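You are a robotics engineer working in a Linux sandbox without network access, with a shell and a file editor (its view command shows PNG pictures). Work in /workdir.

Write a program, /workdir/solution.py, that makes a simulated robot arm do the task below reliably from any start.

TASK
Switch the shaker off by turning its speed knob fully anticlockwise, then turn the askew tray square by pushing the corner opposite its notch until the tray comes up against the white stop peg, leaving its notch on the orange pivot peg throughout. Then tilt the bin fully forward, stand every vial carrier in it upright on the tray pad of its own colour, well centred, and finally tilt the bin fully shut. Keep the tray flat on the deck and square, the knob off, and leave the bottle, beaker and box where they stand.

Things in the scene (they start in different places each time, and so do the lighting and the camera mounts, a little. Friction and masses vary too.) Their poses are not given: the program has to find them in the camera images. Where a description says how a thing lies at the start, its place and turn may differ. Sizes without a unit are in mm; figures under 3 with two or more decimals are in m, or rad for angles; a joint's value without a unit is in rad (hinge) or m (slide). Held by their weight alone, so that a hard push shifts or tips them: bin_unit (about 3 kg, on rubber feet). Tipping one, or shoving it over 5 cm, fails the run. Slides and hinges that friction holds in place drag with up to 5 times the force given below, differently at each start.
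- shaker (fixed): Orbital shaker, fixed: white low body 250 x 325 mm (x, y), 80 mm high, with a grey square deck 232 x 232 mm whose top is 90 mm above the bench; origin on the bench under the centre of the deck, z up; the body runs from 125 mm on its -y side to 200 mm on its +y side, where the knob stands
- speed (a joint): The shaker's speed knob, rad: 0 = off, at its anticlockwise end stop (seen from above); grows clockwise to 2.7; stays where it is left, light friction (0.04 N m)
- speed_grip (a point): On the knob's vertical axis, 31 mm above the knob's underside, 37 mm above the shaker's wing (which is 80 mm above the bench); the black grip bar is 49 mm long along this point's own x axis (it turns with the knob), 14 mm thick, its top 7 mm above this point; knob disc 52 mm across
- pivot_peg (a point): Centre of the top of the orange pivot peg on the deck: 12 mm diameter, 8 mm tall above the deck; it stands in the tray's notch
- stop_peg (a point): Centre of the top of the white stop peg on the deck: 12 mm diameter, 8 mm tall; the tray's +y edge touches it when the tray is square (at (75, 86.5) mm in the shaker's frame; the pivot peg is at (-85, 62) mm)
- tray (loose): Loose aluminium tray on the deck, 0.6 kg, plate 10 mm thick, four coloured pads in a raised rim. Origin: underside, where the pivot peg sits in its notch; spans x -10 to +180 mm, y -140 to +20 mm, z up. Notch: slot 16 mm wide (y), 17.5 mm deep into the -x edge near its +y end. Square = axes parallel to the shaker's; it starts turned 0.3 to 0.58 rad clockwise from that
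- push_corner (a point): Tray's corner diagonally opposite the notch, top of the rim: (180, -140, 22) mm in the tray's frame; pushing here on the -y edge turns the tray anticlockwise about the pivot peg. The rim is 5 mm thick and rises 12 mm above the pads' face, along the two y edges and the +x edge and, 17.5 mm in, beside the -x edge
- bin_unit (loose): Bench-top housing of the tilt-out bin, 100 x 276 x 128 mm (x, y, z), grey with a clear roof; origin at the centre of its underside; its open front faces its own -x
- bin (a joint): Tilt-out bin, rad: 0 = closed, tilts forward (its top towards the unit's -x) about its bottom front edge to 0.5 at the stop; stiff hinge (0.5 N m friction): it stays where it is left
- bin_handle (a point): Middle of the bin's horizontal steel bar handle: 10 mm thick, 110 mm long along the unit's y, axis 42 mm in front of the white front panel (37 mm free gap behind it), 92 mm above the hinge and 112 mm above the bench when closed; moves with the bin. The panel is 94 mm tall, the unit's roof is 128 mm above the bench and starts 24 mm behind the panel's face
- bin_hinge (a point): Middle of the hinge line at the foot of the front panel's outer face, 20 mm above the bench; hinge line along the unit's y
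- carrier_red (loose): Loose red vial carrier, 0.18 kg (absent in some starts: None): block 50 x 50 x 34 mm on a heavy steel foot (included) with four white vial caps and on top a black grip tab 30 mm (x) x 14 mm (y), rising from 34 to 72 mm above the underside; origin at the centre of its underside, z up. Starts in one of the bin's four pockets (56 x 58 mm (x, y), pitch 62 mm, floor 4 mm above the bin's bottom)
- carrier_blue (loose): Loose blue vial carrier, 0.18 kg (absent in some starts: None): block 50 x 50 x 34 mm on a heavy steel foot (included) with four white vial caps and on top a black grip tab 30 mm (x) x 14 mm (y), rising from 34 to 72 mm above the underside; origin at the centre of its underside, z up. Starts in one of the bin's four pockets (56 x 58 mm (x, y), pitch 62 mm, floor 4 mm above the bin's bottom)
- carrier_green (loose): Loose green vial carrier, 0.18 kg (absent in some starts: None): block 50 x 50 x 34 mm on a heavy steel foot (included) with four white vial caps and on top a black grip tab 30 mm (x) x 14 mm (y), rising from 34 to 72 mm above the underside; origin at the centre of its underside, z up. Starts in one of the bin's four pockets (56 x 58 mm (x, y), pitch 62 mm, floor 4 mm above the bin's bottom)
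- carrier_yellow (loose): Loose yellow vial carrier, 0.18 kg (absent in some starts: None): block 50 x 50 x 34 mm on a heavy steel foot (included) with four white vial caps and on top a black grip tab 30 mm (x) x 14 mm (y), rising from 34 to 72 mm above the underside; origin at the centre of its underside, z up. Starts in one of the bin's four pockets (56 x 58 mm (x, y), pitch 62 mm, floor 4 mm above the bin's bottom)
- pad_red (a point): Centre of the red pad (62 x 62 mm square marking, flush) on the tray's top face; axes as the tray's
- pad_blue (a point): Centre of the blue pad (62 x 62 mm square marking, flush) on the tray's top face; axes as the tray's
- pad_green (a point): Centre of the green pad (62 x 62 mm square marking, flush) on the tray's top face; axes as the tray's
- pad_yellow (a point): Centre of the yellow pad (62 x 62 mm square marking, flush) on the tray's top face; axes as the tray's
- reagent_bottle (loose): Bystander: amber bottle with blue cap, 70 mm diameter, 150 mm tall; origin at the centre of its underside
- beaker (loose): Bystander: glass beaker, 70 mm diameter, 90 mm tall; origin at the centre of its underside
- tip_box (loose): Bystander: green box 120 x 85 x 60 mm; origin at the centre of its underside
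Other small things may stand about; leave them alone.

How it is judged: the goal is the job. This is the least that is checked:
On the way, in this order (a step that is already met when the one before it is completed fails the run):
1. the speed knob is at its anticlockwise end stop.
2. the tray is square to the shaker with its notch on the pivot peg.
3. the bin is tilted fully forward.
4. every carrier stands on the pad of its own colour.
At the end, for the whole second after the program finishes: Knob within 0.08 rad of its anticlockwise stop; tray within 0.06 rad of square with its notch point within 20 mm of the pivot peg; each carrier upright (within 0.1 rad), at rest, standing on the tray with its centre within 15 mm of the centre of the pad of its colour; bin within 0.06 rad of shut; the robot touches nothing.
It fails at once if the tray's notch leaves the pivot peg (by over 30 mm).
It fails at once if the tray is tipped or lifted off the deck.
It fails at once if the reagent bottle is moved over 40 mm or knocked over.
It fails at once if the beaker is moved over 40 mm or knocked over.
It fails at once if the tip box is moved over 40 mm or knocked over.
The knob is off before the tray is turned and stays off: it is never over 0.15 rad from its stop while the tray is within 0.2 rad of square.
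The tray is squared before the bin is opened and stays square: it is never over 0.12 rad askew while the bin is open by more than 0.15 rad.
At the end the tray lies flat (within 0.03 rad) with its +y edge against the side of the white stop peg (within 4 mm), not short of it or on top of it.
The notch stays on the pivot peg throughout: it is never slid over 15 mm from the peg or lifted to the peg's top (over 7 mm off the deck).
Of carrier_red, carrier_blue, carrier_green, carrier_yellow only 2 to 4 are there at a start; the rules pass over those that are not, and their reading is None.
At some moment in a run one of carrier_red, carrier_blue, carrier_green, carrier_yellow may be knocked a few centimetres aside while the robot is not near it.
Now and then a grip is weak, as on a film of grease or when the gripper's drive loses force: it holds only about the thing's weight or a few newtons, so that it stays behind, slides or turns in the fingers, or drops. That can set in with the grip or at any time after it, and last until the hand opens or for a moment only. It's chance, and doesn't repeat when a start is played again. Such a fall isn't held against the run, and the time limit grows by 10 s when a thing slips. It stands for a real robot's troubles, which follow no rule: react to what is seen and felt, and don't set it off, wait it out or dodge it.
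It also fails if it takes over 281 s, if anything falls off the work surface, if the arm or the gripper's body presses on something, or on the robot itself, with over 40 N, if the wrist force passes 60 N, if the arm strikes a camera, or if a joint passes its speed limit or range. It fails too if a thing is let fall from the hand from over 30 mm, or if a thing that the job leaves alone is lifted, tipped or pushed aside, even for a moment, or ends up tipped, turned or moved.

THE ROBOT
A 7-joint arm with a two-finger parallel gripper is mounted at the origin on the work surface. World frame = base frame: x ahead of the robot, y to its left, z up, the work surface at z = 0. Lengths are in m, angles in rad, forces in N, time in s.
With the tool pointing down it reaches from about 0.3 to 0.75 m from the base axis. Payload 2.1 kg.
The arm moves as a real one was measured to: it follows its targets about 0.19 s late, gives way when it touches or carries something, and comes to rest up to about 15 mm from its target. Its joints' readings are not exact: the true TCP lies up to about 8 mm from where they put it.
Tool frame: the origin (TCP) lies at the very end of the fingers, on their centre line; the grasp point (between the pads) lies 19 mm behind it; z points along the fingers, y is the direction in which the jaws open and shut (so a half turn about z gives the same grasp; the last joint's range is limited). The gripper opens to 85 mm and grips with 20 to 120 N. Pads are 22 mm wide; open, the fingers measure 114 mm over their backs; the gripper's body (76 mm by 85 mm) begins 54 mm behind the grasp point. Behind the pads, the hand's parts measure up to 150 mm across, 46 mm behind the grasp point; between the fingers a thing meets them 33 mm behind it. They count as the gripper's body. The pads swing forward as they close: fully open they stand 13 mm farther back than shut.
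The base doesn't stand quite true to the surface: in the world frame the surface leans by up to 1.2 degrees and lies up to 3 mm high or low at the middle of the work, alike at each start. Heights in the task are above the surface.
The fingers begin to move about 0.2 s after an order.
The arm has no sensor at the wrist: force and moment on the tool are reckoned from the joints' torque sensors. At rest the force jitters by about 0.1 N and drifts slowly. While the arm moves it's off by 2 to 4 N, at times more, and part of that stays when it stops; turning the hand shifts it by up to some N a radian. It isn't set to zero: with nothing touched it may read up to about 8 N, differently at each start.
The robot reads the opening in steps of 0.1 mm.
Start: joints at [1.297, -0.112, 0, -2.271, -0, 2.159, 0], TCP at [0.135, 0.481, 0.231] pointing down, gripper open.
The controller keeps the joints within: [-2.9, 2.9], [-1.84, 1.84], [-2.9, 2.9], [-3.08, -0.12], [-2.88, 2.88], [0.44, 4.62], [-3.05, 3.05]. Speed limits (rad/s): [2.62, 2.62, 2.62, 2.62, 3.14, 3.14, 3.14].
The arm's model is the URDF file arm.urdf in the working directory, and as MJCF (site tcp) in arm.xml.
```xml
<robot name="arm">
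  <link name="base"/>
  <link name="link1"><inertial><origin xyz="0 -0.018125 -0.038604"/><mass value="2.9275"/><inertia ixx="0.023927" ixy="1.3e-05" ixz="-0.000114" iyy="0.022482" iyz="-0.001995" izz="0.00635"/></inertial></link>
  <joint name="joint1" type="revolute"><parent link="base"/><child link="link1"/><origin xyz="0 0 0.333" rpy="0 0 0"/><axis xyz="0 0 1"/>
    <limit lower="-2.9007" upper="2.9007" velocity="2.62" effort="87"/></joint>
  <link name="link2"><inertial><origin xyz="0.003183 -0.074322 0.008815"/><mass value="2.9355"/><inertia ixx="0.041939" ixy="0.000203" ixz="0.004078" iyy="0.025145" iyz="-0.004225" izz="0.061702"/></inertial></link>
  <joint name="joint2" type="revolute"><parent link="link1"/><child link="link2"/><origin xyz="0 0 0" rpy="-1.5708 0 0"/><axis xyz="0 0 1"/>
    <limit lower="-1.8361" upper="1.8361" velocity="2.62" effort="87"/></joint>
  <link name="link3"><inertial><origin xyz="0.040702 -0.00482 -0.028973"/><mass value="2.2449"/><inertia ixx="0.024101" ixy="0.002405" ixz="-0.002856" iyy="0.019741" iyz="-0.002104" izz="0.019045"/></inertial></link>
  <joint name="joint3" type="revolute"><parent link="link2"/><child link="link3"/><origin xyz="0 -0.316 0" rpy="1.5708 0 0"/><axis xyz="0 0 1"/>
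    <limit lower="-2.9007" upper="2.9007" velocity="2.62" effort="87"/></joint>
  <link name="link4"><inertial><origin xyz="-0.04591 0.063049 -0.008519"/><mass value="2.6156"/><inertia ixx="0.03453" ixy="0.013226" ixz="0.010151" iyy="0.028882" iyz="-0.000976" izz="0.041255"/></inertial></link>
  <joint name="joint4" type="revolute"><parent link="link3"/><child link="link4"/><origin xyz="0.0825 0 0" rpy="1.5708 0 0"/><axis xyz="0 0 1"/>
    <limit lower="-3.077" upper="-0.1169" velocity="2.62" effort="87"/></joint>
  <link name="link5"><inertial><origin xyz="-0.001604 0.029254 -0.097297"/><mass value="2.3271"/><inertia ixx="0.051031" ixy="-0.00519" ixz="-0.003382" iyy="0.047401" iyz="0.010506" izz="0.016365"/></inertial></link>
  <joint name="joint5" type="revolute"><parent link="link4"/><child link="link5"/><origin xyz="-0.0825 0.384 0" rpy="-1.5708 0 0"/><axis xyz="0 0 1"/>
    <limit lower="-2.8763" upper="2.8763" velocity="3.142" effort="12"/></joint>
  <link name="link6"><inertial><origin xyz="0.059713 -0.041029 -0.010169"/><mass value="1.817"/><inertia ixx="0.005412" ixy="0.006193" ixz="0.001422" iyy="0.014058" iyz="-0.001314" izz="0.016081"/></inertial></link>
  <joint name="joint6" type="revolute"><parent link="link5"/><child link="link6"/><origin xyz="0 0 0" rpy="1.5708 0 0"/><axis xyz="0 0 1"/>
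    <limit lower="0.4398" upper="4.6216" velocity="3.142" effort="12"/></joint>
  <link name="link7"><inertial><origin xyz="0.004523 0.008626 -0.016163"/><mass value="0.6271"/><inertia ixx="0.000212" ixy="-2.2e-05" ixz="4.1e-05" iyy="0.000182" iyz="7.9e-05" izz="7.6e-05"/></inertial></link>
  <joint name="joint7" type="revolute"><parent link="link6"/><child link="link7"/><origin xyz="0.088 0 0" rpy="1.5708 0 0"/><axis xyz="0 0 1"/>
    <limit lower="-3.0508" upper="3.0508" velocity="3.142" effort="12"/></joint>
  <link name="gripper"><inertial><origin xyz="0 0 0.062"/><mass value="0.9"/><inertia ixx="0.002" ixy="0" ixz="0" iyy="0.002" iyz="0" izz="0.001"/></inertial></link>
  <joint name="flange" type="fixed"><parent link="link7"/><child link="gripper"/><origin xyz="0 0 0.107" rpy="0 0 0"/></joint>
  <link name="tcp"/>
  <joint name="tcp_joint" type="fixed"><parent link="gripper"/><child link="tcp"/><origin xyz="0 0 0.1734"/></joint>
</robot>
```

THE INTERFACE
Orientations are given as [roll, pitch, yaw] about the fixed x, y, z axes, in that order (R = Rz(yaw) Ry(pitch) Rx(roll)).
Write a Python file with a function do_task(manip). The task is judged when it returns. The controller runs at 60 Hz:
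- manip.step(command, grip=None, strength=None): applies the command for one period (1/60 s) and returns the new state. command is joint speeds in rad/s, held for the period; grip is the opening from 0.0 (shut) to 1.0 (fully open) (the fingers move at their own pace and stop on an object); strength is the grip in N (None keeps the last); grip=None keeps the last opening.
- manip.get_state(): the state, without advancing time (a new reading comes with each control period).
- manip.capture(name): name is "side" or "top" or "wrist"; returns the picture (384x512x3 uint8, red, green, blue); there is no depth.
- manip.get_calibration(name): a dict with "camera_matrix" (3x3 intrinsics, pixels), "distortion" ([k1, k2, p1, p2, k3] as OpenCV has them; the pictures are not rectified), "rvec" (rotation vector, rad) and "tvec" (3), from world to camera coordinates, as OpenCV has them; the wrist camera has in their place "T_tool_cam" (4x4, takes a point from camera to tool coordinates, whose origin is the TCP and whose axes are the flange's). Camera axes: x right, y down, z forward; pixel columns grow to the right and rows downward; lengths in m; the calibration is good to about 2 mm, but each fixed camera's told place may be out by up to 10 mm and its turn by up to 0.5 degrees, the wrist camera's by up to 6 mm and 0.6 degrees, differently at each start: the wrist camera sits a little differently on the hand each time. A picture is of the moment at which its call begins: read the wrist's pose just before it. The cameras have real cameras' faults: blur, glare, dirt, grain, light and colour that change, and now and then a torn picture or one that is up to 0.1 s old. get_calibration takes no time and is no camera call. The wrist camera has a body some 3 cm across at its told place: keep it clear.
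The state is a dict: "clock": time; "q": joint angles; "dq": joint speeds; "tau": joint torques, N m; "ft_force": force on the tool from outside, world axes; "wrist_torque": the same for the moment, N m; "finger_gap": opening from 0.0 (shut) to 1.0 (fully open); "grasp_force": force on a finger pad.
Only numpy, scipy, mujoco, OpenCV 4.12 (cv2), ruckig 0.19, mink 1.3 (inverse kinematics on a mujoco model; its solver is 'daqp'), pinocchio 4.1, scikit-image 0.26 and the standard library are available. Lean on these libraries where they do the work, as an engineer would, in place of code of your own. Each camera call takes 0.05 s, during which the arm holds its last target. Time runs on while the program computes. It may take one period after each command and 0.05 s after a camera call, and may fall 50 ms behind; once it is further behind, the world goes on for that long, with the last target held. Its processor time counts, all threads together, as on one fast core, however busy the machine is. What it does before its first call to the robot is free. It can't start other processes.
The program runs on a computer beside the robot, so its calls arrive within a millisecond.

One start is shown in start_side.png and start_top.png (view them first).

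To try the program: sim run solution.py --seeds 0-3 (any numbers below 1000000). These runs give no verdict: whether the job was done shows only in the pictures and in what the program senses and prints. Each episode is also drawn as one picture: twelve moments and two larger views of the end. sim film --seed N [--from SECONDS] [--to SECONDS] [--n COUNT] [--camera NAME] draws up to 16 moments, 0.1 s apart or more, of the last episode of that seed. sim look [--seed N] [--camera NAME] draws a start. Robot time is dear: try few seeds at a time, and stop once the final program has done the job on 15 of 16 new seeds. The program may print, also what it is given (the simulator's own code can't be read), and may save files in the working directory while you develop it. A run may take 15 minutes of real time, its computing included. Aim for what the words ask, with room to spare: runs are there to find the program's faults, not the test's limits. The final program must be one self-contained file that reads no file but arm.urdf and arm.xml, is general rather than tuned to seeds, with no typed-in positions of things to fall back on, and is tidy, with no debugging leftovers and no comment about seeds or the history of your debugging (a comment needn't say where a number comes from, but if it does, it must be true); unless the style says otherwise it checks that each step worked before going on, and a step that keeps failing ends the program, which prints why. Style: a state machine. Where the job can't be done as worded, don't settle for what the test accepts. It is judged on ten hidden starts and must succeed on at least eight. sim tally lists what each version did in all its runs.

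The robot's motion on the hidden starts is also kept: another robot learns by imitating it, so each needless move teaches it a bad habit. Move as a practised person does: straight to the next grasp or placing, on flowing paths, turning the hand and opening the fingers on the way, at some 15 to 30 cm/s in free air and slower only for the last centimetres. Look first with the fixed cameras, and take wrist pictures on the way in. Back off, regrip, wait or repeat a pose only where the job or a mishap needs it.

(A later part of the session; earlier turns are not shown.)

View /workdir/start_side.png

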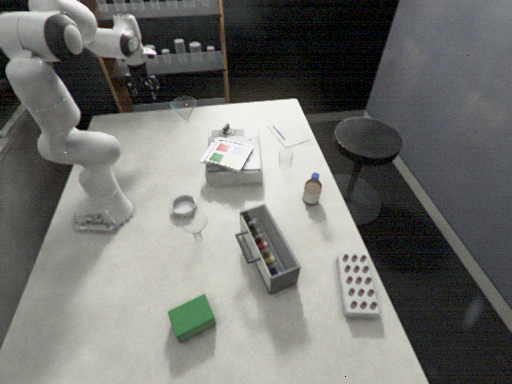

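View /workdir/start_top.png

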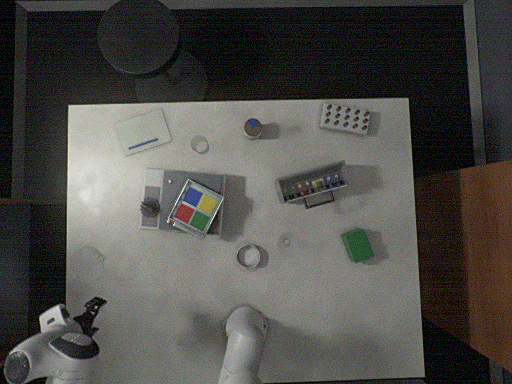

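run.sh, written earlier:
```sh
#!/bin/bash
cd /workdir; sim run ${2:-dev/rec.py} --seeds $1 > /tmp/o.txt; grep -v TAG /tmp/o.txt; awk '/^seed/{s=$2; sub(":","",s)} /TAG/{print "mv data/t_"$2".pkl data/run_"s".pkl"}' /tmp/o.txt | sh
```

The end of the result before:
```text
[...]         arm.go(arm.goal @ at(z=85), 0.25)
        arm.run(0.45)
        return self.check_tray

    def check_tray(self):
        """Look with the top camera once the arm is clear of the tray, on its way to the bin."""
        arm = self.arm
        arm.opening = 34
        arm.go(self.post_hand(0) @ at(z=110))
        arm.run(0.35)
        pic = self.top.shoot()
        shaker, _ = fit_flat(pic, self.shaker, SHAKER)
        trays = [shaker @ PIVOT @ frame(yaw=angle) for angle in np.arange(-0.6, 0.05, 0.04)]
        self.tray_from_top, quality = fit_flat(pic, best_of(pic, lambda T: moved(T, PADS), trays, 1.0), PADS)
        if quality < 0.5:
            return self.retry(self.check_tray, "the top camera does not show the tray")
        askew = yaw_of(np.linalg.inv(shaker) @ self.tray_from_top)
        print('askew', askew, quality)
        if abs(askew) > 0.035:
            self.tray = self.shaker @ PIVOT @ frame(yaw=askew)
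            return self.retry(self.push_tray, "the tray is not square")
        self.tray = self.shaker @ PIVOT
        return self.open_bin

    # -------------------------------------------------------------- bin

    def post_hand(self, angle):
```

```bash
cd /workdir && python -c "
import sys; sys.path.insert(0,'dev')
from show import *
def T(f,M):
    A=M[:,:3]; B=f[4][:,:3]; R=Rotation.align_vectors(B-B.mean(0),A-A.mean(0))[0].as_matrix(); X=np.eye(4); X[:3,:3]=R; X[:3,3]=B.mean(0)-R@A.mean(0); return X
for s in (0,1,2,3,7,8,9,10,11,12,13,14,15):
  d=load(s); F=[f for f in d['fits'] if f[1]=='fit_flat' and len(f[4])==len(SHAKER)][-1]; sh=T(F,SHAKER); tr=d['job']['tray_from_top']; r=np.linalg.inv(tr)@sh
  print(s,'gap %.1f'%((r@at(75,86.5))[1,3]*1e3-26),'pivot',(r@PIVOT)[:2,3]*1e3,round(F[3],2))
"
```

```text
0 gap -1.1 pivot [-0.344  2.427] 0.92
1 gap 1.5 pivot [0.548 3.087] 0.98
2 gap 0.7 pivot [0.379 3.027] 0.88
3 gap -0.5 pivot [0.783 2.018] 0.97
7 gap -1.2 pivot [0.953 0.882] 0.95
8 gap -0.9 pivot [0.152 1.462] 0.94
9 gap -1.2 pivot [1.022 1.818] 0.89
10 gap -0.6 pivot [0.258 2.083] 0.93
11 gap -2.6 pivot [0.375 0.373] 0.5
12 gap 1.0 pivot [0.844 2.   ] 0.92
13 gap -0.7 pivot [0.517 2.82 ] 0.88
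14 gap -0.0 pivot [1.073 2.523] 0.99
15 gap 1.0 pivot [0.837 3.282] 0.95
```

```bash
cd /workdir && cat > /tmp/e.py <<'E'
import sys; sys.path.insert(0,'/workdir/dev')
from ed import *
rep('pushing(start) @ at(z=65)','pushing(start) @ at(z=80)')
between('''        arm.go(self.post_hand(0) @ at(z=110))''','''    # -------------------------------------------------------------- bin''','''        arm.go(self.post_hand(self.bin_angle) @ at(z=110))
        arm.run(0.35)
        pic = self.top.shoot()
        for carrier in self.standing.values():
            hide_carrier(pic, self.tray_from_top @ carrier)
        shaker, _ = fit_flat(pic, self.shaker, SHAKER)
        trays = [shaker @ PIVOT @ frame(yaw=angle) for angle in np.arange(-0.6, 0.05, 0.04)]
        tray, quality = fit_flat(pic, best_of(pic, lambda T: moved(T, PADS), trays, 1.0), PADS)
        if quality < 0.5:
            return self.retry(self.check_tray, "the top camera does not show the tray")
        self.tray_from_top = self.squared_from_top = tray
        print('askew', yaw_of(np.linalg.inv(shaker) @ tray), stop_gap(tray, shaker @ PIVOT)*1e3, quality)
        self.tray = self.shaker @ np.linalg.inv(shaker) @ tray
        if stop_gap(tray, shaker @ PIVOT) > 0.0033:
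            return self.retry(self.push_tray, "the tray is not up against its stop")
        return self.choose if self.bin_touched else self.open_bin

''')
rep('''def hide_hand(''','''def stop_gap(tray, square):
    """How far the tray's edge, at the stop peg, is short of where it would be in the frame `square`."""
    return (np.linalg.inv(tray) @ square @ AT_STOP - AT_STOP)[1, 3]


def hide_hand(''')
rep('''ON_TRAY = {''','''AT_STOP = at(160, 20)       # where the tray's edge meets the stop peg
ON_TRAY = {''')
between('''    def watch_tray''','''    def to_do''','''    def watch_tray(self):
        """See from the top camera, while the arm is at the bin, whether a carrier or the tray has been knocked."""
        if not self.standing:
            return
        pic, seen = self.top.shoot(), {}
        for colour, carrier in list(self.standing.items()):
            expected = self.tray_from_top @ carrier
            found, quality = fit_flat(pic, expected, CARRIER[colour])
            if quality < 0.72:
                pic = self.top.shoot()
                found, quality = fit_flat(pic, search_carrier(pic, colour, expected, 70), CARRIER[colour])
            if quality<.75 or np.linalg.norm((found-expected)[:3,3])>.003: print('top', colour, (np.linalg.inv(expected) @ found)[:2, 3] * 1000, round(quality, 2))
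            if quality > 0.66:
                seen[colour] = found
            else:
                self.lost[colour] = (self.tray @ carrier)[:3, 3]
        for carrier in seen.values():
            hide_carrier(pic, carrier)
        tray, quality = fit_flat(pic, self.tray_from_top, PADS)
        if quality > 0.75:
            self.tray_from_top = tray
        print('   gap', round(stop_gap(tray, self.squared_from_top)*1e3,1), round(quality,2))
        self.standing = {colour: np.linalg.inv(self.tray_from_top) @ found for colour, found in seen.items()}

    def tray_shifted(self):
        return stop_gap(self.tray_from_top, self.squared_from_top) > 0.0025

''')
rep('''        if self.bin_angle > BIN_SHUT:
            return self.shut_bin
''','''        if self.tray_shifted():
            return self.retry(self.push_tray, "the tray has been knocked off its stop")
        if self.bin_angle > BIN_SHUT:
            return self.shut_bin
''')
rep('''        if self.to_do():
            return self.choose''','''        if self.to_do() or self.tray_shifted():
            return self.choose''')
save()
s=open('/workdir/dev/weak.py').read()
s=s.replace("""(('knob',('turn_knob','run'),45,22),('open',('open_bin','swing'),40,9.2),('shut',('shut_bin','swing'),40,9.2))""","()").replace("        S.Job.blocked=blocked","""        S.Job.blocked=blocked
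        ts=S.Job.tray_shifted; two=[1,1]
        S.Job.tray_shifted=lambda j: bool(two and two.pop()) or ts(j)""")
open('/workdir/dev/weak2.py','w').write(s)
E
python /tmp/e.py; dev/run.sh 0,14 dev/weak2.py | grep -v "  \[.*\] \[.*\] \["
```

```text
seed 0: ran (65.03 s, 0.61 s of it while the program computed)
  peaks (forces smoothed over 0.04 s; joint_speed as a share of its limit): {'wrist_N': 18.42, 'joint_speed': 0.63}
  printed:
    [5.8] knob 0.03 12.836
    [6.8] speed -0.021 0.594
    [10.3] tray -0.016
    [12.3] askew 0.013 0.59 0.993
    [16.1] bin 0.0 0.508 5.383
    [18.2] pick blue 0.843 [-7.2  1.9  2.1]
    [23.3] place 0.925 [-4.4 -8.2 -3.3] [ 0.7 -0.1 -3.5] 0.011 12.629
    [24.4] down [-1.1 -0.5 -1.3]
    [25.3] stands [ 1.1 -2.   1. ] 0.726 1.0
    [27.6] pick green 0.76 [-1.8  3.5 -0.7]
    [27.6]    gap 0.4 0.99
    [29.8]    gap 0.4 0.99
    [31.4]    gap 0.4 0.98
    [31.4] the green pad is not free; trying again
    [32.4] pick green 0.781 [-1.7  4.5 -0.8]
    [32.5]    gap 0.3 0.97
    [34.7]    gap 0.3 0.97
    [36.6] place 0.924 [-1.1  1.6 -1.4] [ 0.7  0.  -2.9] 0.01 12.629
    [37.8] down [-0.6 -0.3 -1. ]
    [38.7] stands [ 1.3 -2.   1.1] 0.745 0.984
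    [38.7] the tray has been knocked off its stop; trying again
    [41.1] tray -0.018
    [43.4] askew 0.011 1.042 0.93
    [43.4] the tray has been knocked off its stop; trying again
    [46.2] tray -0.017
    [48.5] askew 0.009 1.443 0.931
    [49.0]    gap 0.2 0.94
    [52.3] bin 0.49 -0.018 5.279
    [54.4] angle -0.005
    [54.5] top blue [ 23.2 -22.7] 0.22
    [54.5]    gap -0.1 0.8
    [57.1] find [0.14, 0.17, 0.14, 0.84, 0.91, 0.91, 0, 0, 0, 0, 0, 0, 0, 0] [508.4 240.4 104.3] 0.017
    [58.2] stray blue 0.806 [-64.8  -6.6  -1.8] -0.119 0.038
    [61.1] place 0.844 [-4.1 -6.3 -2.1] [-1.9 -0.2 -1.4] 0.032 12.629
    [62.3] down [-1.6  0.9 -1.8]
    [63.2] stands [ 0.7 -1.8  0.6] 0.597 0.996
seed 14: ran (78.06 s, 0.34 s of it while the program computed)
  peaks (forces smoothed over 0.04 s; joint_speed as a share of its limit): {'wrist_N': 20.05, 'joint_speed': 0.64}
  printed:
    [5.7] knob 0.026 12.939
    [6.7] speed -0.011 0.726
    [10.3] tray -0.008
    [12.7] askew 0.007 1.481 1.0
    [16.4] bin 0.0 0.505 5.59
    [18.6] pick red 0.861 [-6.3  1.6  1.6]
    [23.9] place 0.975 [-1.9 -4.7  1.2] [ 1.   0.1 -3.7] 0.012 12.629
    [25.1] down [-0.8  0.3 -2.4]
    [26.0] stands [ 0.9 -1.1 -0.1] 0.72 1.0
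    [28.6] pick blue 0.821 [-2.9  3.  -0.8]
    [28.7]    gap 0.0 1.0
    [30.9]    gap 0.1 1.0
    [32.5]    gap 0.1 1.0
    [32.5] the blue pad is not free; trying again
    [33.5] pick blue 0.792 [-3.1  6.5 -0.7]
    [33.5]    gap 0.1 1.0
    [35.8]    gap 0.1 1.0
    [38.5] place 0.9 [-0.1 -1.5  0.7] [ 0.8  0.3 -3.3] 0.018 12.732
    [40.0] down [-0.7  0.9 -4.3]
    [40.9] stands [ 0.1 -1.4 -0.3] 0.644 0.998
    [43.5] pick green 0.747 [-1.4  2.1 -1.4]
    [43.5]    gap 0.1 0.95
    [45.7]    gap 0.3 0.95
    [48.0] place 0.855 [-1.   0.3 -1.2] [ 0.5  0.1 -2. ] 0.015 12.732
    [49.2] down [-0.7  0.3 -2.6]
    [50.0] stands [ 1.3 -1.6 -2.3] 0.745 0.959
    [52.7] pick yellow 0.802 [-4.5  6.5 -0.1]
    [52.8]    gap 0.1 0.95
    [55.0]    gap 0.3 0.96
    [57.8] place 0.787 [-0.3 -1.2 -0.7] [ 0.7  0.1 -2.3] 0.014 12.732
    [58.9] down [-1.2  1.  -1.5]
    [59.8] stands [ 0.1 -1.2  0.8] 0.693 0.855
    [59.8] the tray has been knocked off its stop; trying again
    [62.2] tray -0.009
    [64.9] askew 0.005 1.74 0.879
    [64.9] the tray has been knocked off its stop; trying again
    [68.0] tray -0.01
    [70.6] askew 0.003 1.678 0.859
    [71.1]    gap -0.4 0.86
    [74.4] bin 0.501 0.007 5.59
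    [76.5] angle -0.007
    [76.5]    gap -0.3 0.89
seed 0 drawn, picture: /workdir/pics/film_64_0.png
seed 14 drawn, picture: /workdir/pics/film_64_14.png
2 run
```

```bash
cd /workdir && cat > /tmp/e.py <<'E'
import sys; sys.path.insert(0,'/workdir/dev')
from ed import *
between('''def stop_gap''','''def hide_hand''','''def stop_gap(tray, stop):
    """How far the tray's +y edge is short of the frame `stop`."""
    return (np.linalg.inv(tray @ AT_STOP) @ stop)[1, 3]


''')
rep('''KNOB = at(''','''STOP = at(75, 80.5, 90)         # the side of the stop peg that faces the tray
KNOB = at(''')
rep('self.tray_from_top = self.squared_from_top = tray','self.tray_from_top, self.stop_from_top = tray, tray @ AT_STOP')
rep('stop_gap(tray, shaker @ PIVOT)*1e3','stop_gap(tray, shaker @ STOP)*1e3')
rep('stop_gap(tray, shaker @ PIVOT) > 0.0033','stop_gap(tray, shaker @ STOP) > 0.003')
rep('stop_gap(tray, self.squared_from_top)','stop_gap(tray, self.stop_from_top)')
rep('self.tray_from_top, self.squared_from_top','self.tray_from_top, self.stop_from_top')
save()
E
python /tmp/e.py; python -c "
import sys; sys.path.insert(0,'dev')
from show import *
d=load(0); I=[i for i,p in enumerate(d['pics']) if p.name=='top'][-3:]
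T=d['job']['tray_from_top']; c=d['pics'][I[0]].project(apply(T,(.09,-.06,0))).astype(int)
grid([shown(d,i,box=(c[0]-50,c[1]-50,c[0]+50,c[1]+50),k=6,mask=False) for i in I],3)
"
```

View /tmp/a.png

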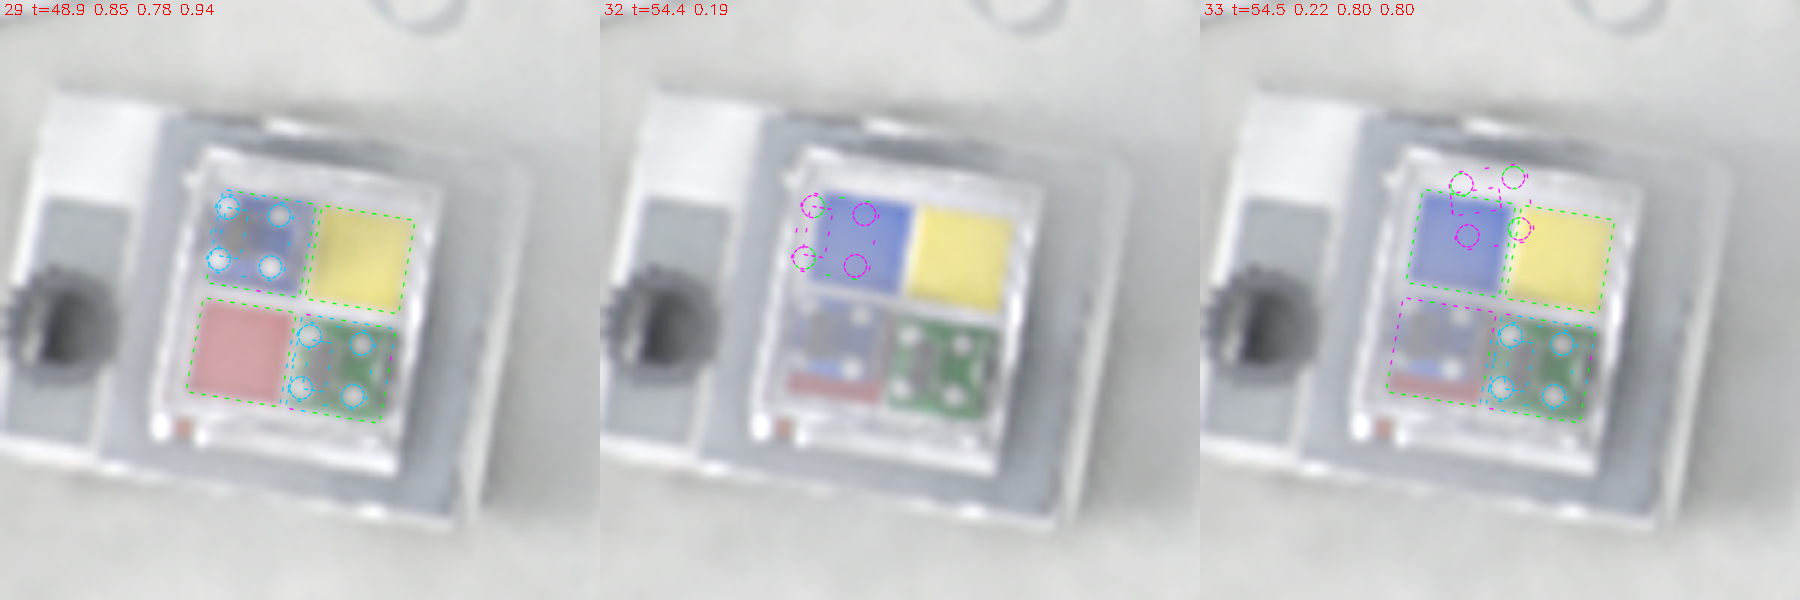

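```bash
cd /workdir && cat > /tmp/t.py <<'E'
import sys; sys.path.insert(0,'/workdir/dev')
from show import *
out=[]
for s in (0,2,3,7,8,12,13,14,15):
  d=load(s); j=d['job']; T=j['tray_from_top']
  for p in [p for p in d['pics'] if p.name=='top'][-1:]:
    p.unhide()
    for c in j['standing']:
      F,q=fit_flat(p,search_carrier(p,c,T@ON_TRAY[c],80),CARRIER[c]); out.append('%d%s %.2f %.0f'%(s,c[0],q,1e3*np.linalg.norm((F-T@ON_TRAY[c])[:2,3])))
print(' | '.join(out)); out=[]
for s in (0,3,7,12,13,'toppled2'):
  d=load(s); j=d['job']
  for i in sorted({f[0] for f in d['fits'] if f[1] in('find',) }):
    p=d['pics'][i]; c=[c for c in PAD if np.allclose(CARRIER[c][:,6:],[f for f in d['fits'] if f[0]==i][0][4][:,6:])][0]
    t=time.process_time(); r=best_fit([fit_frame(p,search_carrier(p,c,frame((*p.pose[:2,3],z)),280),CARRIER[c],(5,5,12,.1,.1,.1)) for z in np.arange(0,.14,.025)])
    out.append('%s%s %.2f z%.0f t%.2f'%(s,c[0],r[1],r[0][2,3]*1e3,time.process_time()-t))
print(' | '.join(out))
E
python /tmp/t.py; cat > /tmp/e.py <<'E'
import sys; sys.path.insert(0,'/workdir/dev')
from ed import *
between('''    tint = hues(plan)[..., list(PAD).index(colour)].clip(0, 0.5)''','''        i, j = cv2.minMaxLoc(score)[3]
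        found +=''','''    tint = cv2.blur(hues(plan)[..., list(PAD).index(colour)].clip(0, 0.5), (3, 3))

    def ring(radius, yaw):
        """The tint at four points around each place."""
        angles = yaw + np.arange(4) * np.pi / 2
        offsets = np.rint(radius / cell * np.c_[np.sin(angles), np.cos(angles)]).astype(int)
        return np.array([tint[16 + v:v - 16, 16 + u:u - 16] for v, u in offsets])

    found = []
    for yaw in np.arange(-0.75, 0.8, 0.2):
        score = ring(18, yaw).mean(0) - ring(23.3, yaw + np.pi / 4).max(0)
''')
save()
E
python /tmp/e.py; echo; python /tmp/t.py
```

```text
0g 0.81 3 | 0b 0.22 35 | 2r 0.87 4 | 2b 0.78 2 | 2g 0.85 1 | 3r 0.88 4 | 3g 0.85 2 | 3y 0.86 3 | 7r 0.87 2 | 7b 0.83 1 | 7g 0.91 3 | 7y 0.91 1 | 8r 0.84 2 | 8g 0.91 3 | 12r 0.86 4 | 12b 0.83 2 | 12g 0.89 4 | 12y 0.87 3 | 13b 0.82 0 | 13g 0.81 7 | 13y 0.87 1 | 13r 0.85 3 | 14r 0.86 2 | 14b 0.84 2 | 14g 0.86 3 | 14y 0.89 2 | 15r 0.85 5 | 15y 0.85 4
0b 0.91 z104 t0.20 | 3r 0.27 z19 t0.20 | 7r 0.83 z-4 t0.20 | 7r 0.84 z-2 t0.20 | 12r 0.71 z2 t0.20 | 12r 0.61 z1 t0.20 | 12r 0.41 z0 t0.20 | 12r 0.32 z102 t0.20 | 12r 0.93 z4 t0.20 | 13b 0.70 z104 t0.21 | 13g 0.74 z104 t0.20 | toppled2r 0.28 z-2 t0.20 | toppled2r 0.35 z116 t0.20 | toppled2r 0.34 z116 t0.20 | toppled2r 0.39 z107 t0.20 | toppled2r 0.39 z109 t0.20

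0g 0.81 3 | 0b 0.68 63 | 2r 0.89 3 | 2b 0.75 2 | 2g 0.85 1 | 3r 0.88 4 | 3g 0.85 2 | 3y 0.86 3 | 7r 0.87 2 | 7b 0.83 1 | 7g 0.91 3 | 7y 0.91 1 | 8r 0.84 2 | 8g 0.91 3 | 12r 0.86 4 | 12b 0.83 2 | 12g 0.89 4 | 12y 0.87 3 | 13b 0.82 0 | 13g 0.81 7 | 13y 0.87 1 | 13r 0.85 3 | 14r 0.86 2 | 14b 0.84 2 | 14g 0.86 3 | 14y 0.89 2 | 15r 0.85 5 | 15y 0.85 4
0b 0.91 z104 t0.04 | 3r 0.27 z19 t0.04 | 7r 0.83 z-4 t0.04 | 7r 0.84 z-2 t0.04 | 12r 0.77 z1 t0.04 | 12r 0.61 z1 t0.04 | 12r 0.44 z25 t0.04 | 12r 0.43 z122 t0.04 | 12r 0.93 z4 t0.04 | 13b 0.71 z104 t0.04 | 13g 0.74 z104 t0.04 | toppled2r 0.28 z-2 t0.04 | toppled2r 0.42 z104 t0.04 | toppled2r 0.35 z128 t0.04 | toppled2r 0.43 z106 t0.04 | toppled2r 0.39 z124 t0.04
```

```bash
cd /workdir && cp solution.py dev/sol_debug.py && python - <<'E'
import re
s=open('solution.py').read()
s=s.replace("print('tray', arm.swing(pushing, angle_now, start, 0.0, 0.17, 0.08, give=0.005))","arm.swing(pushing, angle_now, start, 0.0, 0.17, 0.08, give=0.005)")
s='\n'.join(l for l in s.split('\n') if not re.search(r"print\(('|self\.)",l))
s=s.replace("        if quality < 0.5:\n            bench","        if quality < 0.55:\n            bench")
open('solution.py','w').write(s)
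E
grep -n "print" solution.py; awk 'length>120{print FILENAME": "FNR}' solution.py; sed -n '/^# -* the job/,$p' solution.py
```

```text
703:        print(f"{why}; trying again")
1304:        print(f"Stopped: {failure}")
solution.py: 479
solution.py: 520
solution.py: 1042
solution.py: 1294
# ------------------------------------------------------------------ the job

class Job:
    """A state machine: each state is a method that does one step, checks it and returns the next."""

    def __init__(self, manip):
        self.top, self.wrist = Camera(manip, "top"), Camera(manip, "wrist")
        self.arm = Arm(manip)
        self.tries = {}
        self.bin_angle, self.bin_touched = 0.0, False
        self.pockets = np.zeros((len(POCKETS), len(PAD)))   # the hues seen in each pocket
        self.standing = {}      # the carriers that are out of the bin: colour -> frame, relative to the tray
        self.handled = set()    # the colours that have been in the fingers
        self.lost = {}          # the carriers that have to be looked for: colour -> where last seen

    def run(self):
        state = self.survey
        while state:
            try:
                state = state()
            except Slip:
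                state = self.slipped

    def retry(self, state, why, limit=3):
        self.tries[why] = self.tries.get(why, 0) + 1
        if self.tries[why] > limit:
            raise Failure(why)
        print(f"{why}; trying again")
        return state

    def glance(self):
        """A wrist picture, with the hand masked out."""
        arm = self.arm
        arm.read(arm.manip.get_state())
        pic = self.wrist.shoot(arm.hand)
        hide_hand(pic, arm.hand, arm.gap)
        return pic

    def sight(self, measure):
        """Measure in wrist pictures, without stopping, until two agree; None if they never do.

        measure(picture) returns (frame, quality, ...). Agreement weeds out torn and stale pictures.
        """
        results = []
        for _ in range(8):
            result = measure(self.glance())
            self.arm.wait(0.06)
            if result[1] < 0.4:
                continue
            if any(np.linalg.norm((result[0] - other[0])[:3, 3]) < 0.0025 for other in results):
                return result
            results.append(result)
        return None

    def approach(self, hand, height, drift):
        """Travel to `height` mm up the fingers' axis from `hand`, and go on slowly for `drift` mm."""
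        self.arm.go(hand @ at(z=height))
        self.arm.run(0.3)
        self.arm.go(hand @ at(z=height - drift), 0.05)
        self.arm.wait(0.25)

    def close_in(self, hand):
        """Line the fingers up with `hand` and bring them down to it; False if they run into something."""
        self.arm.go(hand @ frame((np.linalg.inv(hand) @ self.arm.goal)[2, 3] * UP), 0.25)
        self.arm.run(0.55)
        return self.descend(hand)

    def descend(self, hand):
        arm, rest = self.arm, self.arm.force.copy()
        arm.go(hand, 0.11)
        bumped = arm.run(0.05, until=lambda: (arm.force - rest) @ hand[:3, 2] > 12)
        if bumped:
            arm.relax()
        return not bumped

    def withdraw(self, opening, height):
        """Let go, and start to back off `height` mm along the fingers."""
        self.arm.release(opening)
        self.arm.go(self.arm.goal @ at(z=height), 0.2)
        self.arm.run(0.33)

    # -------------------------------------------------------------- survey

    def survey(self):
        pic = self.wrist.shoot(count=2)
        offset, quality = fit(pic, lambda p: moved(frame(p), FINGERS), [0.006] * 3, search=25)
        if quality < 0.4:
            return self.retry(self.survey, "the wrist camera does not show the fingertips")
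        self.wrist.mount = frame(-offset) @ self.wrist.mount

        pic = self.top.shoot(count=2)
        self.tray, tray_quality = fit_flat(pic, search_tray(pic), PADS)
        self.hinge, bin_quality = fit_flat(pic, search_bin(pic), BIN)
        if min(tray_quality, bin_quality) < 0.35:
            return self.retry(self.survey, "the top camera does not show the tray and the bin")
        shakers = [self.tray @ frame(yaw=askew) @ np.linalg.inv(PIVOT) for askew in np.arange(0.25, 0.64, 0.015)]
        self.shaker, _ = fit_flat(pic, best_of(pic, lambda T: moved(T, SHAKER), shakers, 1.0), SHAKER)
        self.read_pockets(pic, self.hinge)
        self.speed = 1.35
        return self.reach_knob

    # -------------------------------------------------------------- knob

    def knob_hand(self, speed):
        return self.shaker @ KNOB @ at(z=-16, yaw=KNOB_OFF - speed)

    def measure_shaker(self, pic):
        tray = np.linalg.inv(self.shaker) @ self.tray
        def frames(p):
            shaker = nudged(self.shaker @ KNOB, p) @ np.linalg.inv(KNOB)
            return shaker, shaker @ tray @ frame((p[6], p[7], 0), p[8])
        def model(p):
            shaker, tray = frames(p)
            return np.vstack([moved(shaker, SHAKER), moved(tray, PADS)])
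        p, quality = fit(pic, model, [0.015, 0.015, 0.012, 0.03, 0.01, 0.01, 0.002, 0.002, 0.03],
                         search=36, zooms=(0.96, 1, 1.04, 1.08))
        shaker, seen_tray = frames(p)
        return shaker @ KNOB, quality, seen_tray, self.measure_speed(pic, shaker @ KNOB)

    @staticmethod
    def measure_speed(pic, knob):
        def pointer(speed, shift=(0, 0)):
            return moved(knob @ frame((*shift, 0), KNOB_OFF - speed), POINTER)
        speed = best_of(pic, pointer, np.arange(-0.2, 2.9, 0.06))
        p, quality = fit(pic, lambda p: pointer(speed + p[0], p[1:]), [0.15, 0.003, 0.003], reaches=(3, 2))
        return speed + p[0] if quality > 0.4 else None

    def reach_knob(self):
        arm = self.arm
        arm.opening = 50
        self.approach(self.knob_hand(self.speed), 100, 35)
        seen = self.sight(self.measure_shaker)
        if not seen:
            return self.retry(self.reach_knob, "the wrist camera cannot make out the shaker")
        knob, _, tray, speed = seen
        shaker = knob @ np.linalg.inv(KNOB)
        # What the wrist camera finds here also tells how far the top camera is out.
        correction = frame((shaker - self.shaker)[:3, 3])
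        self.top.mount, self.hinge = correction @ self.top.mount, correction @ self.hinge
        self.shaker, self.tray = shaker, tray
        if speed is None:
            return self.retry(self.reach_knob, "the knob's pointer cannot be seen")
        self.speed = speed
        if not self.close_in(self.knob_hand(speed)):
            return self.retry(self.reach_knob, "the fingers ran into the knob")
        return self.turn_knob

    def turn_knob(self):
        arm = self.arm
        if 10 < arm.grasp(40) < 19:
            arm.follow(self.knob_hand, self.speed, 0.12, 0.15, 0.26)
            if not arm.run(0.3, until=lambda: arm.gap > 19):
                arm.follow(self.knob_hand, 0.12, -0.2, 0.15, 0.04)
                turning = arm.torque[2]
                arm.run(until=lambda: turning - arm.torque[2] > 0.4)
            arm.relax()
        self.withdraw(50, 60)
        return self.check_knob

    def check_knob(self):
        for _ in range(4):
            self.arm.wait(0.15)
            _, quality, _, speed = self.measure_shaker(self.glance())
            if quality > 0.4 and speed is not None:
                if speed < 0.06:
                    return self.push_tray
                self.speed = speed
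        return self.retry(self.reach_knob, "the knob is not off")

    # -------------------------------------------------------------- tray

    def push_tray(self):
        arm = self.arm
        square = self.shaker @ PIVOT

        def pushing(angle):
            # The fingers creep towards the pivot, so that their friction keeps the notch on its peg.
            return square @ frame(yaw=angle) @ at(162 - 14 * angle, -153, 8, yaw=np.pi / 2)

        def angle_now():
            x, y = (np.linalg.inv(square) @ arm.hand)[:2, 3]
            return np.arctan2(y, x) + np.arcsin(0.153 / np.hypot(x, y))

        arm.opening, arm.strength = 0, 80
        start = yaw_of(np.linalg.inv(square) @ self.tray) - 0.07
        arm.go(pushing(start) @ at(z=80))
        arm.run(0.45)
        arm.go(pushing(start), 0.15)
        arm.run(0.1)
        arm.swing(pushing, angle_now, start, 0.0, 0.17, 0.08, give=0.005)
        arm.go(arm.goal @ at(x=-8), 0.1)
        arm.wait(0.15)
        arm.yielding = False
        arm.go(arm.goal @ at(z=85), 0.25)
        arm.run(0.45)
        return self.check_tray

    def check_tray(self):
        """Look with the top camera once the arm is clear of the tray, on its way to the bin."""
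        arm = self.arm
        arm.opening = 34
        arm.go(self.post_hand(self.bin_angle) @ at(z=110))
        arm.run(0.35)
        pic = self.top.shoot()
        for carrier in self.standing.values():
            hide_carrier(pic, self.tray_from_top @ carrier)
        shaker, _ = fit_flat(pic, self.shaker, SHAKER)
        trays = [shaker @ PIVOT @ frame(yaw=angle) for angle in np.arange(-0.6, 0.05, 0.04)]
        tray, quality = fit_flat(pic, best_of(pic, lambda T: moved(T, PADS), trays, 1.0), PADS)
        if quality < 0.5:
            return self.retry(self.check_tray, "the top camera does not show the tray")
        self.tray_from_top, self.stop_from_top = tray, tray @ AT_STOP
        self.tray = self.shaker @ np.linalg.inv(shaker) @ tray
        if stop_gap(tray, shaker @ STOP) > 0.003:
            return self.retry(self.push_tray, "the tray is not up against its stop")
        return self.choose if self.bin_touched else self.open_bin

    # -------------------------------------------------------------- bin

    def post_hand(self, angle):
        return tilted(self.hinge, angle) @ POST @ at(pitch=SLANT) @ at(z=-14)

    def fit_bin(self, pic, angle, play, swing):
        """Fit the bin near `angle` give or take `swing`, its hinge within about `play` mm.

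        Returns (the post's frame, quality, the hinge's frame, angle).
        """
        def frames(p):
            hinge = self.hinge @ frame(p[:3], p[3], 0, p[4])
            return hinge, tilted(hinge, angle + p[5])

        # Which of the panel's edges show depends on the side from which the camera sees it.
        x = (np.linalg.inv(tilted(self.hinge, angle)) @ pic.pose)[0, 3]
        outline = np.vstack([BIN, PANEL_FACE]) if x < -0.08 else BIN if x < 0.005 else BAR
        spread = [play / 1000, play / 1000, play / 2000, 0.04, 0.008, swing]
        p, quality = fit(pic, lambda p: moved(frames(p)[1], outline), spread, search=30, zooms=(0.96, 1, 1.04))
        hinge, bin_frame = frames(p)
        return bin_frame @ POST, quality, hinge, angle + p[5]

    def measure_bin(self, pic):
        """Fit the bin where it is thought to be or, failing that, at any angle; note what its pockets hold."""
        if not self.bin_touched:
            seen = self.fit_bin(pic, 0.0, 12, 0.003)
        else:
            seen = self.fit_bin(pic, self.bin_angle, 3, 0.1)
            if seen[1] < 0.65:
                seen = best_fit([seen] + [self.fit_bin(pic, angle, 3, 0.1) for angle in (0.05, 0.25, 0.45)])
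        _, quality, hinge, angle = seen
        if quality > 0.6:
            self.read_pockets(pic, tilted(hinge, angle))
        return seen

    def read_pockets(self, pic, bin_frame):
        for number, pocket in enumerate(POCKETS):
            seen = block_hues(pic, bin_frame @ pocket)
            if seen is not None:
                self.pockets[number] = seen

    def in_bin(self):
        """The carriers seen in the bin, in the order of PAD: colour -> pocket number."""
        strongest = np.where(self.pockets == self.pockets.max(1, keepdims=True), self.pockets, 0)
        return {colour: strongest[:, k].argmax() for k, colour in enumerate(PAD)
                if colour not in self.standing and colour not in self.lost and strongest[:, k].max() > 0.14}

    def reach_post(self):
        """Come in over the handle's post and measure the bin; False if it cannot be made out."""
        self.arm.opening = 34
        self.approach(self.post_hand(self.bin_angle), 110, 35)
        seen = self.sight(self.measure_bin)
        if seen:
            _, _, self.hinge, self.bin_angle = seen
        return bool(seen)

    def tilt_bin(self, stop, give, load):
        """Turn the bin to an end stop, and note the angle at which the hand felt it stop.

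        The hinge is stiff enough for a pull or push on the bar to tip or shove the unit. A firm
        grip along one of the bar's posts lets the wrist turn the bin instead, while `load`
        (N, in the unit's axes) helps it along and keeps the unit on its feet.
        """
        arm = self.arm
        start = angle = self.bin_angle
        self.bin_touched = True
        if self.close_in(self.post_hand(start)) and 3 < arm.grasp(120) < 13:
            def bearing():
                x, _, z = (np.linalg.inv(self.hinge) @ arm.hand @ at(z=14))[:3, 3]
                return np.arctan2(-x, z)
            offset = start - bearing()
            angle = arm.swing(self.post_hand, lambda: bearing() + offset, start, stop, 0.093, 0.04,
                              give, self.hinge[:3, :3] @ load, least_grip=70)
        self.withdraw(34, 75)
        self.bin_angle = np.clip(angle, 0, BIN_OPEN)

    def open_bin(self):
        if not self.reach_post():
            return self.retry(self.open_bin, "the wrist camera cannot make out the bin")
        self.tilt_bin(BIN_OPEN, give=0.0005, load=(-3, 0, -2))
        if self.bin_angle < BIN_OPEN - 0.04:
            return self.retry(self.open_bin, "the bin did not come fully forward")
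        return self.choose

    def shut_bin(self):
        if not self.reach_post():
            return self.retry(self.shut_bin, "the wrist camera cannot make out the bin")
        self.watch_tray()
        if self.to_do() or self.tray_shifted():
            return self.choose
        self.tilt_bin(0.0, give=0.0018, load=(4, 0, -11))
        return self.check_shut

    def check_shut(self):
        self.arm.go(self.hinge @ at(-30, 20, 200), 0.2)
        self.arm.run(0.15)
        seen = self.sight(self.measure_bin)
        if not seen:
            return self.retry(self.check_shut, "the wrist camera cannot make out the bin")
        _, _, self.hinge, self.bin_angle = seen
        if self.bin_angle > BIN_SHUT:
            return self.retry(self.shut_bin, "the bin did not shut")
        self.watch_tray()
        return self.choose

    # -------------------------------------------------------------- carriers

    def pad(self, colour):
        return self.tray @ ON_TRAY[colour]

    def astray(self, colour):
        return np.linalg.norm((ON_TRAY[colour] - self.standing[colour])[:3, 3]) > 0.007

    def blocked(self, colour):
        """Whether another carrier stands in the way on this colour's pad."""
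        for other, carrier in self.standing.items():
            relative = np.linalg.inv(ON_TRAY[colour]) @ carrier
            if other != colour and (abs(relative[:2, 3]) < 0.029 + 0.025 * abs(relative[:2, :2]).sum(1)).all():
                return True
        return False

    def watch_tray(self):
        """See from the top camera, while the arm is at the bin, whether a carrier or the tray has been knocked."""
        if not self.standing:
            return
        pic, seen = self.top.shoot(), {}
        for colour, carrier in list(self.standing.items()):
            expected = self.tray_from_top @ carrier
            found, quality = fit_flat(pic, expected, CARRIER[colour])
            if quality < 0.72:
                pic = self.top.shoot()
                found, quality = fit_flat(pic, search_carrier(pic, colour, expected, 70), CARRIER[colour])
            if quality > 0.66:
                seen[colour] = found
            else:
                self.lost[colour] = (self.tray @ carrier)[:3, 3]
        for carrier in seen.values():
            hide_carrier(pic, carrier)
        tray, quality = fit_flat(pic, self.tray_from_top, PADS)
        if quality > 0.75:
            self.tray_from_top = tray
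        self.standing = {colour: np.linalg.inv(self.tray_from_top) @ found for colour, found in seen.items()}

    def tray_shifted(self):
        return stop_gap(self.tray_from_top, self.stop_from_top) > 0.0025

    def to_do(self):
        """(colour, state) for each carrier that needs work: lost ones, strays, then those in the bin."""
        return ([(colour, self.find) for colour in self.lost]
                + [(colour, self.pick_stray) for colour in sorted(self.standing, key=self.blocked) if self.astray(colour)]
                + [(colour, self.pick_from_bin) for colour in self.in_bin()])

    def choose(self):
        if self.to_do():
            self.colour, state = self.to_do()[0]
            return state
        if self.tray_shifted():
            return self.retry(self.push_tray, "the tray has been knocked off its stop")
        if self.bin_angle > BIN_SHUT:
            return self.shut_bin
        self.arm.run()
        return None

    def pick_from_bin(self):
        colour = self.colour
        number = self.in_bin()[colour]
        pocket = tilted(self.hinge, BIN_OPEN) @ POCKETS[number]
        grip = TAB @ at(pitch=SLANT)

        def measure(pic):
            post, quality, hinge, angle = self.measure_bin(pic)
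            if angle < BIN_OPEN - 0.06 and not self.handled:
                return post, quality, False
            guess = tilted(hinge, angle) @ POCKETS[number] @ at(z=36, pitch=angle - BIN_OPEN) @ at(z=-36)
            carrier, seen = fit_frame(pic, guess, CARRIER[colour], (3, 4, 1, 0.04, 0.01, 0.01), search=15)
            return carrier, min(quality, seen), True

        self.arm.opening = 30
        self.approach(pocket @ grip, 105, 35)
        seen = self.sight(measure)
        if seen and not seen[2]:
            return self.retry(self.open_bin, "the bin did not come fully forward")
        if not seen or self.in_bin().get(colour) != number:
            if not seen and colour in self.in_bin() or colour in self.handled:
                self.lost[colour] = pocket[:3, 3]
            return self.retry(self.choose, f"the {colour} carrier cannot be made out in its pocket")
        carrier = seen[0]
        self.watch_tray()
        if self.blocked(colour):
            return self.retry(self.choose, f"the {colour} pad is not free")
        self.source = number, carrier
        if not self.take(carrier, grip, DRAW):
            return self.retry(self.choose, f"the {colour} carrier cannot be gripped")
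        self.pockets[number] = 0
        self.watch_tray()
        return self.put_back if self.blocked(colour) else self.carry

    def put_back(self):
        """Return the carrier to its pocket, since something is in the way on its pad."""
        number, carrier = self.source
        self.arm.go(carrier @ at(1.5, 0, DRAW) @ np.linalg.inv(self.held))
        self.arm.run(0.1)
        self.descend(carrier @ at(x=1.5) @ np.linalg.inv(self.held))
        self.withdraw(30, 100)
        self.pockets[number] = np.array(list(PAD)) == self.colour
        self.watch_tray()
        return self.retry(self.choose, f"the {self.colour} pad is not free")

    def pick_stray(self):
        colour = self.colour
        guess = self.tray @ self.standing.pop(colour)

        def measure(pic):
            return fit_frame(pic, search_carrier(pic, colour, guess, 24), CARRIER[colour],
                             (4, 4, 8, 0.1, 0.1, 0.1), search=6, zooms=(0.94, 1, 1.06))

        self.arm.opening = 30
        if guess[2, 3] < 0.06:      # down on the bench: come in over everything that stands about
            self.arm.go(frame((*guess[:2, 3], 0.22), yaw_of(guess)))
            self.arm.run(0.45)
        self.approach(frame(guess[:3, 3], yaw_of(guess)) @ TAB, 100, 35)
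        seen = self.sight(measure)
        if not seen:
            self.lost[colour] = guess[:3, 3]
            return self.retry(self.choose, f"the {colour} carrier cannot be made out")
        carrier, self.source = seen[0], None
        lean = np.arcsin(carrier[2, 0])
        grip = TAB @ at(pitch=lean - np.clip(lean / 2, -0.2, 0.2))      # the hand leans only part of the way
        if not self.take(carrier, grip, self.clearance(carrier) + 1000 * (self.pad(colour) - carrier)[2, 3]):
            self.standing[colour] = np.linalg.inv(self.tray) @ carrier
            return self.retry(self.choose, f"the {colour} carrier cannot be gripped")
        return self.carry

    def take(self, carrier, grip, lift):
        """Grip a carrier by its tab and draw it `lift` mm along its own axis; False if the grip misses."""
        arm = self.arm
        if not (self.close_in(carrier @ grip) and 10 < arm.grasp(60) < 17):
            self.withdraw(30, 70)
            return False
        self.handled.add(self.colour)
        self.held = np.linalg.inv(arm.hand) @ carrier
        self.held[1, 3] = 0
        arm.carrying = True
        arm.go(frame(lift / 1000 * carrier[:3, 2]) @ arm.goal, 0.18)
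        arm.wait(0.3)
        arm.yielding = False
        arm.run(0.3)
        return True

    def slipped(self):
        """The carrier has left the fingers: it is back in its pocket, or has to be looked for."""
        arm, colour = self.arm, self.colour
        arm.opening = 30
        if colour not in self.in_bin():
            self.lost[colour] = (arm.hand @ self.held)[:3, 3] - 0.2 * arm.velocity[:3]
        arm.brake()
        return self.retry(self.choose, f"the {colour} carrier slipped from the fingers", limit=5)

    def look_down_on(self, point, height):
        """Bring the wrist camera over a point, with the fingertips `height` above the bench."""
        self.arm.go(frame((*point[:2], height), yaw_of(self.tray)) @ at(x=55))
        self.arm.run(0.05)

    def find(self):
        """Look around the place where a carrier was lost: on the bench, on the shaker and in the bin."""
        colour = self.colour
        why = f"the {colour} carrier is not to be found"
        x, y, _ = self.lost[colour] + (0, -0.11, 0.11)[self.tries.get(why, 0) % 3] * self.tray[:3, 0]
        self.arm.opening = 30
        self.look_down_on((x, y), 0.28)
        pic = self.glance()
        pockets = [tilted(self.hinge, self.bin_angle) @ pocket for pocket in POCKETS]
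        places = [(frame((x, y, z)), 280) for z in np.arange(0, 0.14, 0.025)]
        places += [(pocket @ seat, 30) for pocket in pockets for seat in (np.eye(4), ON_POCKET_RIM)]
        fits = []
        for around, reach in places:
            carrier, quality = fit_frame(pic, search_carrier(pic, colour, around, reach), CARRIER[colour],
                                         (5, 5, 12, 0.1, 0.1, 0.1))
            seen = block_hues(pic, carrier)
            fits.append((carrier, quality if seen is not None and list(PAD)[seen.argmax()] == colour else 0))
        carrier, quality = best_fit(fits)
        if quality < 0.55:
            bench = (self.hinge[2, 3] - 0.02 + self.tray[2, 3] - 0.09) / 2
            pic.hide(self.shaker, (-110, -110, 90), (110, 110, 100))
            self.toppled, quality = search_toppled(pic, colour, frame((x, y, bench)), 280)
            return self.stand_up if quality > 0.4 else self.retry(self.find, why)
        del self.lost[colour]
        for number, pocket in enumerate(pockets):
            if np.linalg.norm((pocket - carrier)[:3, 3]) < 0.02:
                self.pockets[number] = np.array(list(PAD)) == colour
                return self.choose
        self.standing[colour] = np.linalg.inv(self.tray) @ carrier
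        return self.choose

    def stand_up(self):
        """Raise a toppled carrier by its tab, about the edge of its heavy foot, until it rocks upright."""
        arm, colour, turn = self.arm, self.colour, 0.7
        why = f"the {colour} carrier cannot be stood up"
        arm.opening = 48
        self.look_down_on(apply(self.toppled, (-0.036, 0, 0)), 0.19)
        seen = self.sight(lambda pic: search_toppled(pic, colour, self.toppled @ at(x=-23), 60))
        if not seen:
            return self.retry(self.find, why)
        edge = seen[0]
        # The hand's lean is shared between start and end, so that it never points far outwards.
        outward = edge[:2, 0] @ edge[:2, 3] / np.linalg.norm(edge[:2, 3])
        grip = at(-57, 0, 27, pitch=0.15 * outward - turn / 2) @ at(z=-9, yaw=0 if outward > 0 else np.pi)
        arm.go(edge @ grip @ at(z=110), 0.2)
        arm.run(0.3)
        if not (self.close_in(edge @ grip) and 10 < arm.grasp(60) < 33):
            self.withdraw(48, 150)
            return self.retry(self.find, why)
        # Draw it away from the shaker's side if the hand needs the room.
        held, room = np.linalg.inv(edge) @ arm.goal, -0.2 - (np.linalg.inv(self.shaker) @ edge)[1, 3]
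        edge = frame(np.clip(room, -0.04, 0) * self.shaker[:3, 1]) @ edge
        rest = arm.force.copy()
        arm.go(edge @ held, 0.1)
        arm.follow(lambda angle: edge @ frame(pitch=angle) @ held, 0, turn, 0.3, 0.15)
        arm.run(until=lambda: np.linalg.norm(arm.force - rest) > 20)
        arm.relax()
        self.withdraw(48, 130)
        del self.lost[colour]
        upright = edge @ at(x=25)
        self.standing[colour] = np.linalg.inv(self.tray) @ frame(upright[:3, 3], wrap(yaw_of(upright), np.pi))
        return self.retry(self.choose, f"the {colour} carrier had toppled")

    def clearance(self, carrier):
        """How high (mm) over the tray to carry from here: over the other carriers, unless its pad is near."""
        return 48 if np.linalg.norm((self.pad(self.colour) - carrier)[:2, 3]) < 0.045 else 88

    def measure_pad(self, pic, carrier):
        """The frame of the carrier's pad, from as much of the four pads as the carriers leave in view."""
        hide_carrier(pic, carrier)
        for other in self.standing.values():
            hide_carrier(pic, self.tray @ other)
        outline = moved(np.linalg.inv(ON_TRAY[self.colour]), PADS)
        return fit_frame(pic, self.pad(self.colour), outline, (6, 6, 3, 0.015, 0.003, 0.003), search=24)

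    def measure_held(self, pic, hand):
        """The carrier in the fingers, where it may have slid down or turned."""
        outline, spread = CARRIED[self.colour], (5, 1, 5, 0.01, 0.1, 0.01)
        pic.unhide()
        fitted = fit_frame(pic, hand @ self.held, outline, spread, search=9)
        if fitted[1] < 0.75:
            slips = [hand @ at(x, 0, 12 - slide, pitch=turn) @ at(z=-12) @ self.held
                     for x in (-5, 0, 5) for slide in (0, 5, 10, 15, 20) for turn in np.arange(-0.6, 0.65, 0.1)]
            slipped = fit_frame(pic, best_of(pic, lambda T: moved(T, outline), slips, 3.0), outline, spread)
            if slipped[1] > fitted[1] + 0.1:
                fitted = slipped
        hide_hand(pic, hand, self.arm.gap)
        return fitted

    def carry(self):
        """Bring the carrier over its pad, and see on the way down how the two lie."""
        arm, colour = self.arm, self.colour

        def measure(pic):
            hand = pic.pose @ np.linalg.inv(self.wrist.mount)
            carrier, seen = self.measure_held(pic, hand)
            pad, quality = self.measure_pad(pic, carrier)
            return pad, min(quality, seen), np.linalg.inv(hand) @ carrier

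        height = self.clearance(arm.goal @ self.held)
        over = self.pad(colour) @ at(z=height) @ np.linalg.inv(self.held)
        arm.go(frame(UP * (over - arm.goal)[2, 3]) @ arm.goal, 0.2)
        arm.go(over)
        arm.run(0.3)
        arm.go(frame(-0.0004 * height * UP) @ over, 0.05)
        arm.wait(0.25)
        seen = self.sight(measure)
        if not seen:
            return self.retry(self.carry, f"the {colour} carrier and its pad cannot be made out")
        pad, quality, held = seen
        self.tray, self.held = pad @ np.linalg.inv(ON_TRAY[colour]), held
        return self.set_down

    def set_down(self):
        arm, colour = self.arm, self.colour
        pad = self.pad(colour)
        arm.go(pad @ at(z=8) @ np.linalg.inv(self.held), 0.1)
        rest = arm.force[2]
        if not arm.run(0.15, until=lambda: arm.force[2] - rest > 10):
            arm.go(pad @ at(z=-12) @ np.linalg.inv(self.held), 0.025)
            arm.wait(0.3)
            rest = arm.force[2]
            arm.run(until=lambda: arm.force[2] - rest > 2.5 and arm.velocity[2] > -0.008)
        arm.relax()
        height = (arm.hand @ self.held - pad)[2, 3]
        if height > 0.025 and self.source:
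            arm.go(frame(0.055 * UP) @ arm.goal, 0.2)
            arm.run(0.2)
            return self.put_back
        if height > 0.01:
            return self.retry(self.carry, f"the {colour} carrier met something above its pad")
        arm.release(30)
        arm.go(frame(0.07 * UP) @ arm.goal, 0.2)
        arm.run(0.3)
        pic = self.glance()
        carrier, seen = fit_frame(pic, pad, CARRIER[colour], (6, 6, 1, 0.05, 0.01, 0.01), search=15)
        seen_pad, quality = self.measure_pad(pic, carrier)
        # A poor picture leaves the check to the top camera.
        self.standing[colour] = ON_TRAY[colour] @ (np.linalg.inv(seen_pad) @ carrier if min(seen, quality) > 0.6 else np.eye(4))
        if self.astray(colour):
            return self.retry(self.choose, f"the {colour} carrier stands off centre")
        return self.choose


def do_task(manip):
    try:
        Job(manip).run()
    except Failure as failure:
        print(f"Stopped: {failure}")
```

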